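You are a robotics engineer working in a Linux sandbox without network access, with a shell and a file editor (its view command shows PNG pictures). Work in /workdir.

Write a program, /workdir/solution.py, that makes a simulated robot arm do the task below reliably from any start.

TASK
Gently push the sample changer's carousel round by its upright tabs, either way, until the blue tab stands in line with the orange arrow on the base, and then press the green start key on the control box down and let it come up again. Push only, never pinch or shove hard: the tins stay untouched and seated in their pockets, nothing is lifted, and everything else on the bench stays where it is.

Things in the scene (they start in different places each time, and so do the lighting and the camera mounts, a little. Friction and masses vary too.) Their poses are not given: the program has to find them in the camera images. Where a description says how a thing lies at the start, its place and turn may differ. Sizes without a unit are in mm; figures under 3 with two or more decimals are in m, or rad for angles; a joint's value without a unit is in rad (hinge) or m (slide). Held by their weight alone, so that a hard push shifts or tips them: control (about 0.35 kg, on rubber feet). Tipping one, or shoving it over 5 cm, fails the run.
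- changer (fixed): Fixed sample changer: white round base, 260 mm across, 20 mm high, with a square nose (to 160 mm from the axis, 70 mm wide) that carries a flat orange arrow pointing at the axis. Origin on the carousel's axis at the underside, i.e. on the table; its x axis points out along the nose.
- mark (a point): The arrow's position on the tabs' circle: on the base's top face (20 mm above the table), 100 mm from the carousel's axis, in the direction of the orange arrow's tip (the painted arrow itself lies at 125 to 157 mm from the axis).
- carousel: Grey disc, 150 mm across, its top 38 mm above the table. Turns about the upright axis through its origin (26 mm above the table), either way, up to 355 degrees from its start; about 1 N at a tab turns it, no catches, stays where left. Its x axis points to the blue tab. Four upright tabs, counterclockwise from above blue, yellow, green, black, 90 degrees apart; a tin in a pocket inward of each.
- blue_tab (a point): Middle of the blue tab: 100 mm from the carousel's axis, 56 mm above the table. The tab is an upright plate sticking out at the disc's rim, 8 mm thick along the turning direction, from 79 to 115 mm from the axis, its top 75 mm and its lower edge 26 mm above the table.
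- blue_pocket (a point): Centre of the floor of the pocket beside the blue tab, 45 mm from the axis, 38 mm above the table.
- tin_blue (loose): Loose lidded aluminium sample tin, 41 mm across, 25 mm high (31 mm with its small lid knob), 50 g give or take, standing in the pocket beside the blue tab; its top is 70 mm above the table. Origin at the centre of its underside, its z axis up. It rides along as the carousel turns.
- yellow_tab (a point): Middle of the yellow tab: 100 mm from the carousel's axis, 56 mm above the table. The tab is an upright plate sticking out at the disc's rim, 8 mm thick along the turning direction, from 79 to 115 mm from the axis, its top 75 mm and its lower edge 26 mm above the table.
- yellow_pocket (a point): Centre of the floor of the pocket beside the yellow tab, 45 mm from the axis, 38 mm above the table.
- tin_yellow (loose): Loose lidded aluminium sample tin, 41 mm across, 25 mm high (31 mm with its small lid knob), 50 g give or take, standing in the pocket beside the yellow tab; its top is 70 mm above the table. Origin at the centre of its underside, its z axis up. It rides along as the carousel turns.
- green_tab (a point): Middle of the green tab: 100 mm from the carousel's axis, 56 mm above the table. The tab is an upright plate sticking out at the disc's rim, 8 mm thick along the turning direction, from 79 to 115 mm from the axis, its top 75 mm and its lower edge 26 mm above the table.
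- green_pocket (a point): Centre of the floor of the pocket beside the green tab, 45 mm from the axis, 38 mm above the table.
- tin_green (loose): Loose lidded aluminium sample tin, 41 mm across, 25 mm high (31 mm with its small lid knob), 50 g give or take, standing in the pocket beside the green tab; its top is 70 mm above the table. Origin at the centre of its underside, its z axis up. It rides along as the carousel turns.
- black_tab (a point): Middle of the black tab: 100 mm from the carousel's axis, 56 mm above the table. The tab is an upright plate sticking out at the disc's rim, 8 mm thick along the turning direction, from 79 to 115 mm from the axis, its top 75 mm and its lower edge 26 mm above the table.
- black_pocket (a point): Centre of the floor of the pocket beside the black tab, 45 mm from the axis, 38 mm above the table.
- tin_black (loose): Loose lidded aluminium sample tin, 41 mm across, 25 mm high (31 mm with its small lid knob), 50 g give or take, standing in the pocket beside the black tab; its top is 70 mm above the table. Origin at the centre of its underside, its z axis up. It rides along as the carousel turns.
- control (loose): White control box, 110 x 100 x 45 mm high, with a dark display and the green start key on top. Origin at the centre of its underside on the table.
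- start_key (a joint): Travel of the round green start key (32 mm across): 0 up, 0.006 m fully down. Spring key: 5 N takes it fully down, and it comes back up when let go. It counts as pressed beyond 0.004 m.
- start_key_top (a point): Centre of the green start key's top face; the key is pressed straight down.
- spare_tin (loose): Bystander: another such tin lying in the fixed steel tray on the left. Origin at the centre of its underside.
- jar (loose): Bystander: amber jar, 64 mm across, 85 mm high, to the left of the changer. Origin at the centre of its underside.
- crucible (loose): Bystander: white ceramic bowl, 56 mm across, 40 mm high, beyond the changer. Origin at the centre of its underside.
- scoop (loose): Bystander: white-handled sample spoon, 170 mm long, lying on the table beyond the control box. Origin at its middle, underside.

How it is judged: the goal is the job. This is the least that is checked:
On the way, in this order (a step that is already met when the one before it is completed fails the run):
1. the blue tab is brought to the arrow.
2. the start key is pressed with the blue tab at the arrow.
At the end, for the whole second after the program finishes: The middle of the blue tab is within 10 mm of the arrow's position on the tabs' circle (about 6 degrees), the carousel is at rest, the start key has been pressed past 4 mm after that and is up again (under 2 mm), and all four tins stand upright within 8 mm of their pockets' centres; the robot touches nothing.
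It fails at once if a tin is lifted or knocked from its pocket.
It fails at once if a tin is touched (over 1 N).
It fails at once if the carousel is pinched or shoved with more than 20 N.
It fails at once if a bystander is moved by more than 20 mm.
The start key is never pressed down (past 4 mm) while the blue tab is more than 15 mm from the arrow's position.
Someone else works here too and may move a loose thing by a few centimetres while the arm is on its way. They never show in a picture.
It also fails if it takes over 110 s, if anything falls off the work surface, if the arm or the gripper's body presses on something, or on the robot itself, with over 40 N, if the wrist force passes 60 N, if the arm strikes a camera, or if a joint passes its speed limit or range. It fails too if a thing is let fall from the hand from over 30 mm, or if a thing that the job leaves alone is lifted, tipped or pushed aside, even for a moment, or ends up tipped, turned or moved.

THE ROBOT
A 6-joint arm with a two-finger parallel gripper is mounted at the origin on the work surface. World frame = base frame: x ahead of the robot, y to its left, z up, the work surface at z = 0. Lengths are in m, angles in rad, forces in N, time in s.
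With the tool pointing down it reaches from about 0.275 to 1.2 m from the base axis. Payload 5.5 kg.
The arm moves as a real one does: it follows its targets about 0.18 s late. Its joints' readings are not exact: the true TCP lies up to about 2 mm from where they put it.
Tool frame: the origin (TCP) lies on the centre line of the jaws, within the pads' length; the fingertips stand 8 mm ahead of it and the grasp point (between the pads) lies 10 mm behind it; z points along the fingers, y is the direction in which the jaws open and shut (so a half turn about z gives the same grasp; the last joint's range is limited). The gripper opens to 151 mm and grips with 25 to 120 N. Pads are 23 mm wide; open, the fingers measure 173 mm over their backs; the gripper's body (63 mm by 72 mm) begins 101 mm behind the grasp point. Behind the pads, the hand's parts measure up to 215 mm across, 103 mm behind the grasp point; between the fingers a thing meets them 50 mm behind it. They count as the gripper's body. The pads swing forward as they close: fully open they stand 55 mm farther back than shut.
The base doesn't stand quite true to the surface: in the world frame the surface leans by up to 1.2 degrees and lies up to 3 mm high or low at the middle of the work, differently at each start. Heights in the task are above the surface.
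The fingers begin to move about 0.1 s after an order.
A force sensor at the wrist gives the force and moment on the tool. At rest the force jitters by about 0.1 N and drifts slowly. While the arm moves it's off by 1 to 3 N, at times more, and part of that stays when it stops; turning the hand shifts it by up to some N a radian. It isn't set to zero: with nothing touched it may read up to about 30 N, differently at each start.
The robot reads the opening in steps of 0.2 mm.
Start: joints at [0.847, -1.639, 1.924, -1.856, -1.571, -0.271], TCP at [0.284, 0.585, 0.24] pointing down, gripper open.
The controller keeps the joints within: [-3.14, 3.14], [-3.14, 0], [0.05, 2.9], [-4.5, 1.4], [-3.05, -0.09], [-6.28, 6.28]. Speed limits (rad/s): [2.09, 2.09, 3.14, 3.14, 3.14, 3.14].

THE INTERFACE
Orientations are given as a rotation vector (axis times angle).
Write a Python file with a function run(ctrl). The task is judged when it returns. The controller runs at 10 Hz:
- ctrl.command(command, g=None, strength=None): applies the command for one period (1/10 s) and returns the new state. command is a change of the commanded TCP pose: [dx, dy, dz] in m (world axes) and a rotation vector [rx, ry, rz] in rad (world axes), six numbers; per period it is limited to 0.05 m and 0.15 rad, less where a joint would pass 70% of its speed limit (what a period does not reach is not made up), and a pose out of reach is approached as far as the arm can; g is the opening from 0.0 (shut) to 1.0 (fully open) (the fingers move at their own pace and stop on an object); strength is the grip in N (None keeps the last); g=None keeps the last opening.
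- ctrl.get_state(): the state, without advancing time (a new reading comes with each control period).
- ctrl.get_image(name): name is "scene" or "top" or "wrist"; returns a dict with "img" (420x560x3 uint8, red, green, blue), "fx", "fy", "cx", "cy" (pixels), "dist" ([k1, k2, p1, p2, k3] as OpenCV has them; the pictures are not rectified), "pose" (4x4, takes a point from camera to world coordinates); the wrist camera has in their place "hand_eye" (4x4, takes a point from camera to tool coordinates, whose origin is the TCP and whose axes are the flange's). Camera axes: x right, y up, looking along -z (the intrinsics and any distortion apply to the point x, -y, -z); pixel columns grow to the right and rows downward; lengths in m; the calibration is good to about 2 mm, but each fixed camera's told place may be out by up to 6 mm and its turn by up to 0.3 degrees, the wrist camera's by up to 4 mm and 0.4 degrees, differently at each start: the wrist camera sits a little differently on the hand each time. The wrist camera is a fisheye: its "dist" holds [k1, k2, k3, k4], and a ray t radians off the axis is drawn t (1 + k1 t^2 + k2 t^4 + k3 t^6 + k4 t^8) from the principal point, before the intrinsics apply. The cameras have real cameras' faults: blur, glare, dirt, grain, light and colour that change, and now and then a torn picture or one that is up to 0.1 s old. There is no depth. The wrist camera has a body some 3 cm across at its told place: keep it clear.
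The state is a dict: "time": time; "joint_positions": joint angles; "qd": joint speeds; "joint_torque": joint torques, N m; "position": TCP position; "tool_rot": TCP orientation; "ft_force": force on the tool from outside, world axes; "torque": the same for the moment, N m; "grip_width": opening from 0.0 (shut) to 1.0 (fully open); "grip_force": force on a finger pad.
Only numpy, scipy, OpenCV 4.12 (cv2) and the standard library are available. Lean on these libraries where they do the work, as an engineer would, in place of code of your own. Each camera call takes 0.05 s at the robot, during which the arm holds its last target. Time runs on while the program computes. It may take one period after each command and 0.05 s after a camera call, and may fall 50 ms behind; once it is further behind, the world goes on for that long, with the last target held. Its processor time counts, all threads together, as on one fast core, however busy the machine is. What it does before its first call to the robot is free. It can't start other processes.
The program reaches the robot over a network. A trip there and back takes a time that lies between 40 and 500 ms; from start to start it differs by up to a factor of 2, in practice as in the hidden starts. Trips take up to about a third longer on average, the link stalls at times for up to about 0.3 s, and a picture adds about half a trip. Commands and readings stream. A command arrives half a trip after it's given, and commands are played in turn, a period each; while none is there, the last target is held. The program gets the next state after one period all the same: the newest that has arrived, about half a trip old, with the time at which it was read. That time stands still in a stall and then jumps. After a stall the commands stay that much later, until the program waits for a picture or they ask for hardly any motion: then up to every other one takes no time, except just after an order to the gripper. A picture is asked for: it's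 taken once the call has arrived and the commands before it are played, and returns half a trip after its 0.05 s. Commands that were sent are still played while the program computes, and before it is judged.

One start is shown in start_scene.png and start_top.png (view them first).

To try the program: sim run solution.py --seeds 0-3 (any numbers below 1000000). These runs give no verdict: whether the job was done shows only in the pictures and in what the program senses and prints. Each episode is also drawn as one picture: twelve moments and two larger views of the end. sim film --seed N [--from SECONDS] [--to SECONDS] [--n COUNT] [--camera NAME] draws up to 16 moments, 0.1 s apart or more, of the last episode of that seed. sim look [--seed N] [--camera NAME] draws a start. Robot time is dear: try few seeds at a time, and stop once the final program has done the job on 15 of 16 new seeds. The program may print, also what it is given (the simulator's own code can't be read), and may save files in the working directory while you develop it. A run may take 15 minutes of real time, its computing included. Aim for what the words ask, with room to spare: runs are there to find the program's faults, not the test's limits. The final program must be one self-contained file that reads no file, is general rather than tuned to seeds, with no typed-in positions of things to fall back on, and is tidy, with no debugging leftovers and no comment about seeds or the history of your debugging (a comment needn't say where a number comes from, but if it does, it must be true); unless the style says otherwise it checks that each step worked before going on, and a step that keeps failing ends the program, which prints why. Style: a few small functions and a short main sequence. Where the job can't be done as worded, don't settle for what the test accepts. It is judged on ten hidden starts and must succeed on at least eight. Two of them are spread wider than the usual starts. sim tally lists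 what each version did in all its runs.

View /workdir/start_scene.png

View /workdir/start_top.png

```bash
cd /workdir; ls -la; sim --help; sim run --help; sim look --help; sim film --help; nproc; python3 -c "import matplotlib; print('mpl')"
```

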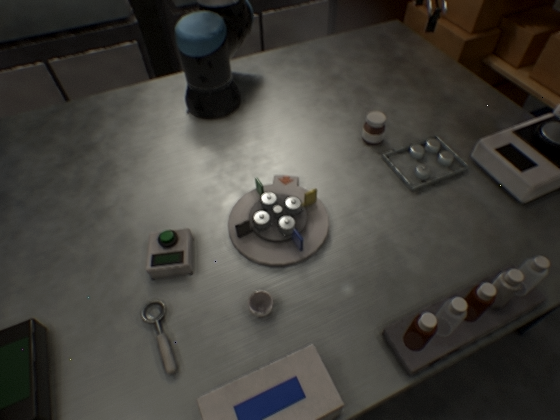

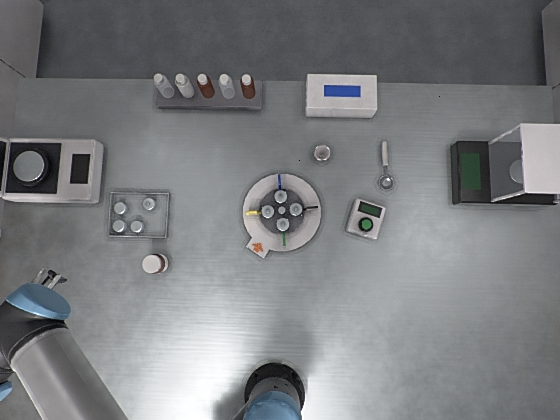

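```text
total 588
drwxr-xr-x  3 agent agent   4096 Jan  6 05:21 .
drwxr-xr-x 23 root  root    4096 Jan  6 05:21 ..
drwxr-xr-x  2 agent agent   4096 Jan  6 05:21 pics
-rw-r--r--  1 agent agent 289726 Jan  1  1970 start_scene.png
-rw-r--r--  1 agent agent 298411 Jan  1  1970 start_top.png
usage: sim [-h] {run,look,film,tally} ...

positional arguments:
  {run,look,film,tally}

options:
  -h, --help            show this help message and exit
usage: sim run [-h] [--seeds SEEDS] [--film] program

positional arguments:
  program

options:
  -h, --help     show this help message and exit
  --seeds SEEDS
  --film
usage: sim look [-h] [--seed SEED] [--camera CAMERA]

options:
  -h, --help       show this help message and exit
  --seed SEED
  --camera CAMERA
usage: sim film [-h] [--seed SEED] [--from START] [--to STOP] [--n N]
                [--camera CAMERA]

options:
  -h, --help       show this help message and exit
  --seed SEED
  --from START
  --to STOP
  --n N
  --camera CAMERA
4
Traceback (most recent call last):
  File "<string>", line 1, in <module>
    import matplotlib; print('mpl')
    ^^^^^^^^^^^^^^^^^
ModuleNotFoundError: No module named 'matplotlib'
```

```bash
cd /workdir; for s in 1 2 3 4 5 6 7 8; do sim look --seed $s --camera top; done; sim look --seed 1 --camera wrist; ls pics; python3 -c "import cv2,scipy,numpy;print(cv2.__version__,scipy.__version__,numpy.__version__)"
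```

```text
picture: /workdir/pics/look_1.png
picture: /workdir/pics/look_2.png
picture: /workdir/pics/look_3.png
picture: /workdir/pics/look_4.png
picture: /workdir/pics/look_5.png
picture: /workdir/pics/look_6.png
picture: /workdir/pics/look_7.png
picture: /workdir/pics/look_8.png
picture: /workdir/pics/look_9.png
look_1.png
look_2.png
look_3.png
look_4.png
look_5.png
look_6.png
look_7.png
look_8.png
look_9.png
4.12.0 1.16.1 2.3.5
```

```bash
cd /workdir; python3 -c "
import cv2,numpy as np
I=[cv2.imread(f'pics/look_{i}.png') for i in range(1,10)]
print([i.shape for i in I])
I=[cv2.resize(i,(560,420),interpolation=cv2.INTER_AREA) for i in I]
cv2.imwrite('m.png',np.vstack([np.hstack(I[k:k+3]) for k in (0,3,6)]))"
```

View /workdir/m.png

```text
[(420, 560, 3), (420, 560, 3), (420, 560, 3), (420, 560, 3), (420, 560, 3), (420, 560, 3), (420, 560, 3), (420, 560, 3), (420, 560, 3)]
```

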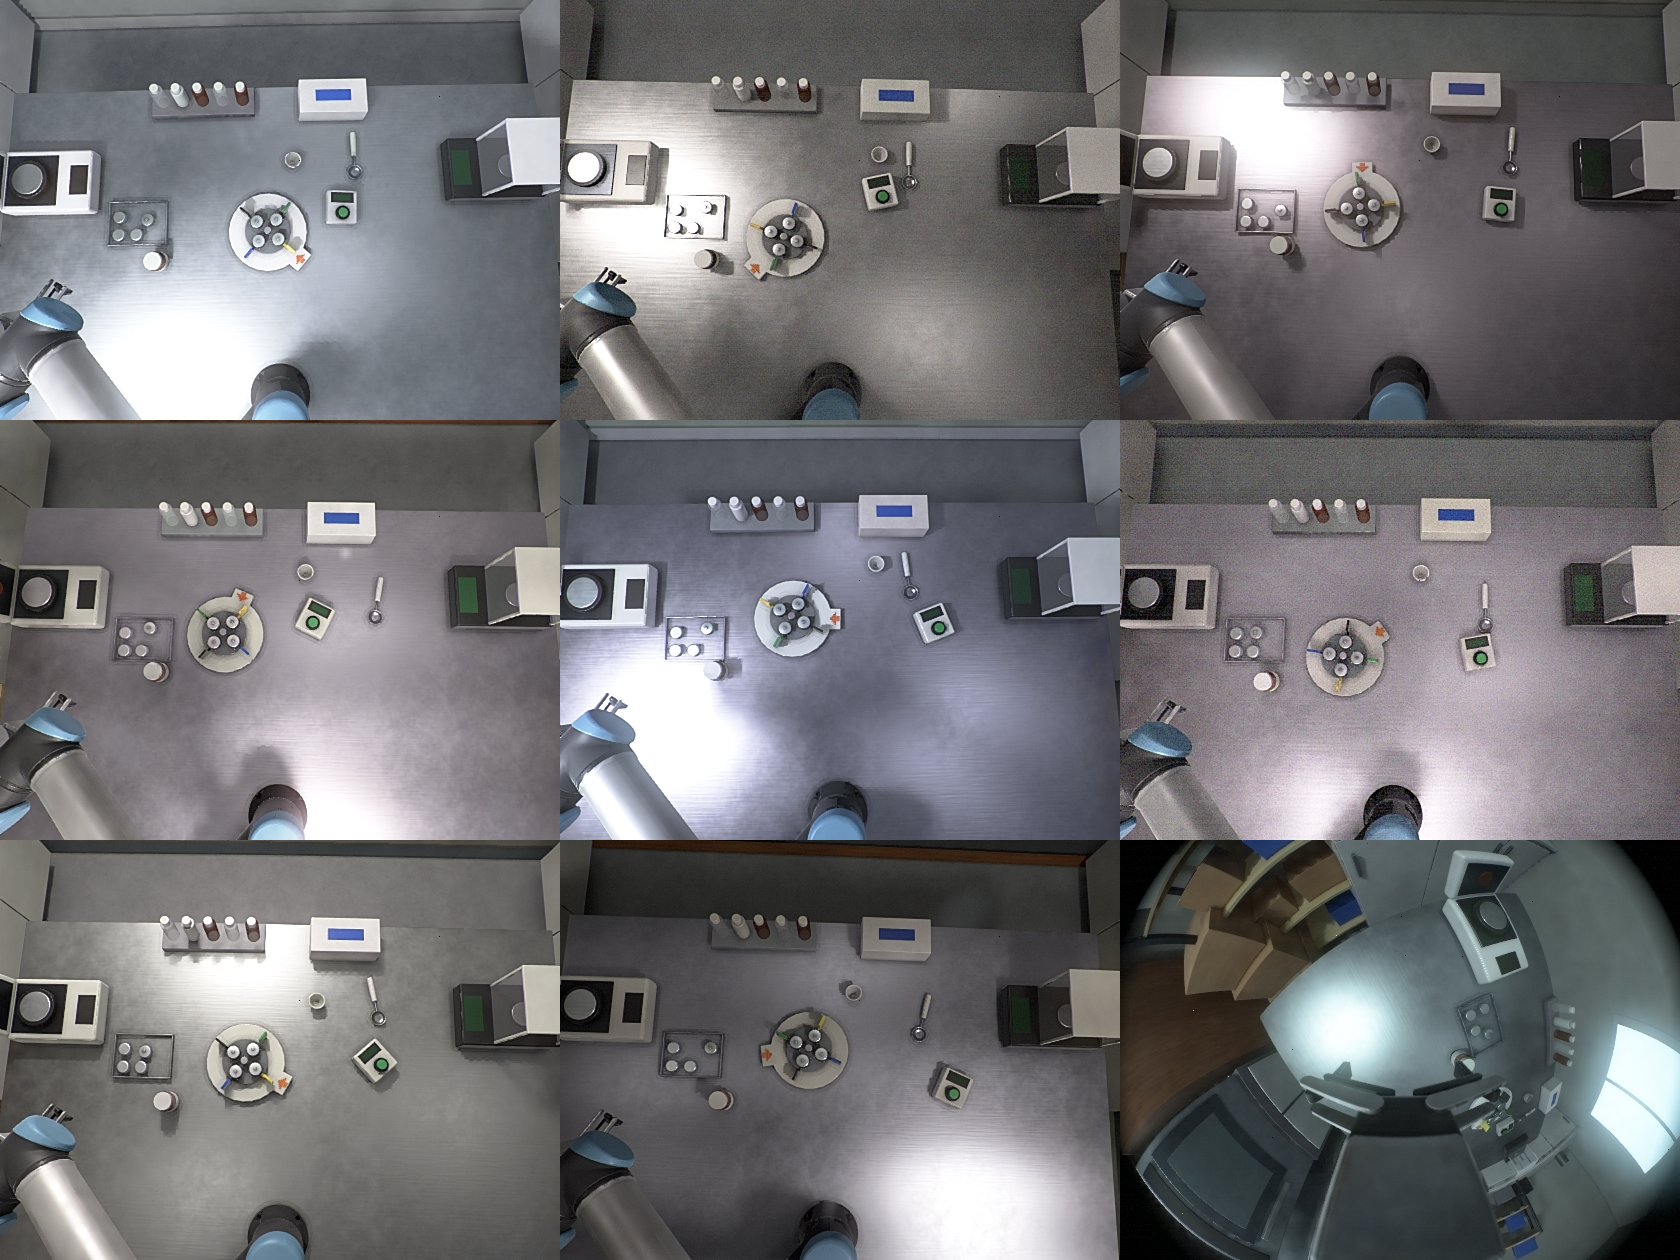

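```bash
cd /workdir; mkdir -p data; cat > probe.py <<'E'
import numpy as np, pickle, cv2, time
from scipy.spatial.transform import Rotation as R
def run(ctrl):
    log=[]
    def snap(n):
        im=ctrl.get_image(n); s=ctrl.get_state(); log.append((n,im,s)); return im
    s=ctrl.get_state(); print(s)
    for n in ('top','scene','wrist'):
        im=snap(n); print(n,{k:v for k,v in im.items() if k!='img'}, ctrl.get_state()['time'])
    p=np.array(s['position']); r=R.from_rotvec(s['tool_rot'])
    print(r.as_matrix())
    def go(q,yaw,n):
        nonlocal p,r
        r1=R.from_euler('z',yaw)*R.from_euler('x',np.pi)
        d=(r1*r.inv()).as_rotvec()
        for i in range(n): ctrl.command(np.r_[(np.array(q)-p)/n,d/n],g=0.0)
        p=np.array(q); r=r1
        for i in range(8):
            s=ctrl.command(np.zeros(6)); print(round(s['time'],2),np.round(s['position']-p,4),np.round(s['ft_force'],2))
        print(s['joint_positions'],s['grip_width'])
        snap('wrist')
    y0=np.arctan2(r.as_matrix()[1,0],r.as_matrix()[0,0]); print('yaw',y0)
    go([0.55,0.05,0.24],y0,25); snap('top'); snap('scene')
    go([0.55,0.05,0.14],y0,8)
    go([0.55,0.05,0.14],y0-1.5,15); snap('top'); snap('scene')
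    go([0.6,-0.2,0.14],y0-1.5,15)
    pickle.dump(log,open('data/probe.pkl','wb'))
E
sim run probe.py --seeds 1
```

```text
seed 1: ran (15.89 s)
  peaks (forces smoothed over 0.04 s; joint_speed as a share of its limit): {'wrist_N': 2.07, 'joint_speed': 0.32}
  printed:
    {'time': 0.0, 'joint_positions': array([ 0.84700516, -1.6386865 ,  1.92420525, -1.8563198 , -1.57079193,
           -0.27098539]), 'qd': array([-0.00041882,  0.00048152, -0.00200527,  0.00014321,  0.00292392,
            0.00199054]), 'joint_torque': array([-8.91716406e-01, -3.92649852e+01, -4.73783507e+01, -4.56490783e+00,
           -3.63807422e-02,  3.59392441e-03]), 'position': array([0.28437555, 0.58451653, 0.24000129]), 'tool_rot': array([-2.66340103e+00, -1.66609257e+00, -5.14941366e-06]), 'ft_force': array([  2.22663727, -13.89802079,  -6.34271652]), 'torque': array([-0.14147965,  0.06563433, -0.1833327 ]), 'grip_force': 0.0, 'grip_width': 0.9998938992042441}
    top {'fx': 380.6775, 'fy': 380.1525, 'cx': 277.79375, 'cy': 209.64, 'dist': array([-0.05533,  0.06123, -0.00026,  0.00124, -0.02078]), 'pose': array([[-2.00134347e-02,  9.90274128e-01, -1.37683018e-01,
             4.13987256e-01],
           [-9.99796332e-01, -2.01807269e-02,  1.80900264e-04,
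             3.65011485e-03],
           [-2.59940253e-03,  1.37658597e-01,  9.90476327e-01,
             1.28375074e+00],
           [ 0.00000000e+00,  0.00000000e+00,  0.00000000e+00,
             1.00000000e+00]])} 0.325
    scene {'fx': 377.475, 'fy': 377.06666666666666, 'cx': 287.94083333333333, 'cy': 210.02499999999998, 'dist': array([-5.457e-02,  6.415e-02,  2.800e-04, -1.000e-05, -2.073e-02]), 'pose': array([[ 0.43952148, -0.68984434,  0.57527007,  1.11123257],
           [ 0.89823116,  0.33846824, -0.28039263, -0.24881619],
           [-0.00128338,  0.63996408,  0.76840375,  0.77468152],
           [ 0.        ,  0.        ,  0.        ,  1.        ]])} 0.7917
    wrist {'fx': 133.4375, 'fy': 133.17499999999998, 'cx': 280.375, 'cy': 207.44375, 'dist': array([ 0.1013, -0.0175,  0.    ,  0.    ]), 'hand_eye': array([[ 0.00170949,  0.94512854,  0.32669424,  0.08856304],
           [ 0.99999783, -0.00122576, -0.00168656, -0.0046807 ],
           [-0.00119357,  0.32669641, -0.94512858, -0.2145885 ],
           [ 0.        ,  0.        ,  0.        ,  1.        ]])} 1.25
    [[ 4.37490266e-01  8.99223147e-01 -1.67131716e-07]
     [ 8.99223147e-01 -4.37490266e-01  6.44860093e-06]
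     [ 5.72561272e-06 -2.97148884e-06 -1.00000000e+00]]
    yaw 1.117990557412531
    3.85 [-0.0363  0.0747  0.0001] [  2.75 -13.2   -6.99]
    3.95 [-0.0257  0.0533  0.0001] [  1.04 -14.01  -8.2 ]
    4.05 [-0.0151  0.0319  0.0001] [  2.39 -12.87  -6.06]
    4.15 [-0.0062  0.0137  0.0001] [  3.59 -15.95  -5.92]
    4.25 [-0.0022  0.005  -0.    ] [  2.68 -15.12  -6.62]
    4.35 [-0.0008  0.0017 -0.    ] [  2.16 -13.83  -6.09]
    4.45 [-0.0003  0.0005 -0.    ] [  2.   -13.92  -6.42]
    4.55 [-0.0001  0.0002 -0.    ] [  2.23 -13.73  -6.48]
    [-0.22954811 -1.81540524  2.07034898 -1.82569113 -1.57079771 -1.34750845] 0.0
    6.84 [ 0.0002 -0.      0.0434] [  2.1  -13.27  -7.26]
    6.94 [ 0.0002 -0.0001  0.0308] [  2.09 -13.29  -5.94]
    7.04 [ 0.0002 -0.0001  0.0184] [  2.64 -13.48  -6.49]
    7.14 [ 0.     -0.      0.0077] [  2.09 -13.27  -7.28]
    7.24 [-0.0002  0.0001  0.0026] [  2.24 -13.98  -7.18]
    7.34 [-0.0001  0.      0.0008] [  2.07 -13.63  -6.36]
    7.44 [-0.0001 -0.      0.0003] [  1.96 -13.93  -6.05]
    7.54 [-0.      0.      0.0001] [  2.02 -13.92  -6.2 ]
    [-0.22988441 -1.74783837  2.20601312 -2.02888253 -1.5707841  -1.34785882] 0.0
    9.61 [ 0. -0.  0.] [ -0.42 -13.71  -6.01]
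    9.71 [-0.  0. -0.] [ -0.12 -13.51  -5.75]
    9.81 [ 0. -0.  0.] [ -0.04 -14.15  -5.45]
    9.91 [ 0. -0.  0.] [ -0.76 -13.59  -6.33]
    10.01 [ 0. -0.  0.] [ -0.51 -13.51  -6.29]
    10.11 [ 0. -0.  0.] [ -0.78 -13.46  -5.78]
    10.21 [-0.  0. -0.] [ -0.48 -13.48  -5.96]
    10.31 [ 0. -0.  0.] [ -0.56 -13.51  -6.26]
    [-0.22990011 -1.74775927  2.20608123 -2.02914844 -1.57082103  0.15106581] 0.0
    13.3 [-0.0113  0.058   0.0001] [ -0.23 -12.58  -6.01]
    13.4 [-0.008   0.0414  0.0001] [ -0.66 -13.76  -6.4 ]
    13.5 [-0.0046  0.0247  0.0001] [ -1.18 -13.27  -6.21]
    13.6 [-0.0018  0.0104  0.0001] [ -0.39 -15.5   -6.44]
    13.7 [-0.0006  0.0037  0.    ] [ -0.64 -14.19  -6.86]
    13.8 [-0.0002  0.0013  0.    ] [ -0.36 -13.73  -6.57]
    13.9 [-0.0001  0.0004 -0.    ] [ -0.59 -13.18  -6.5 ]
    14.0 [-0.      0.0001 -0.    ] [ -0.53 -13.23  -6.49]
    [-0.60030166 -1.60241671  2.07901879 -2.04737403 -1.57078118 -0.21822864] 0.0
seed 1 drawn, picture: /workdir/pics/film_1_1.png
1 run
```

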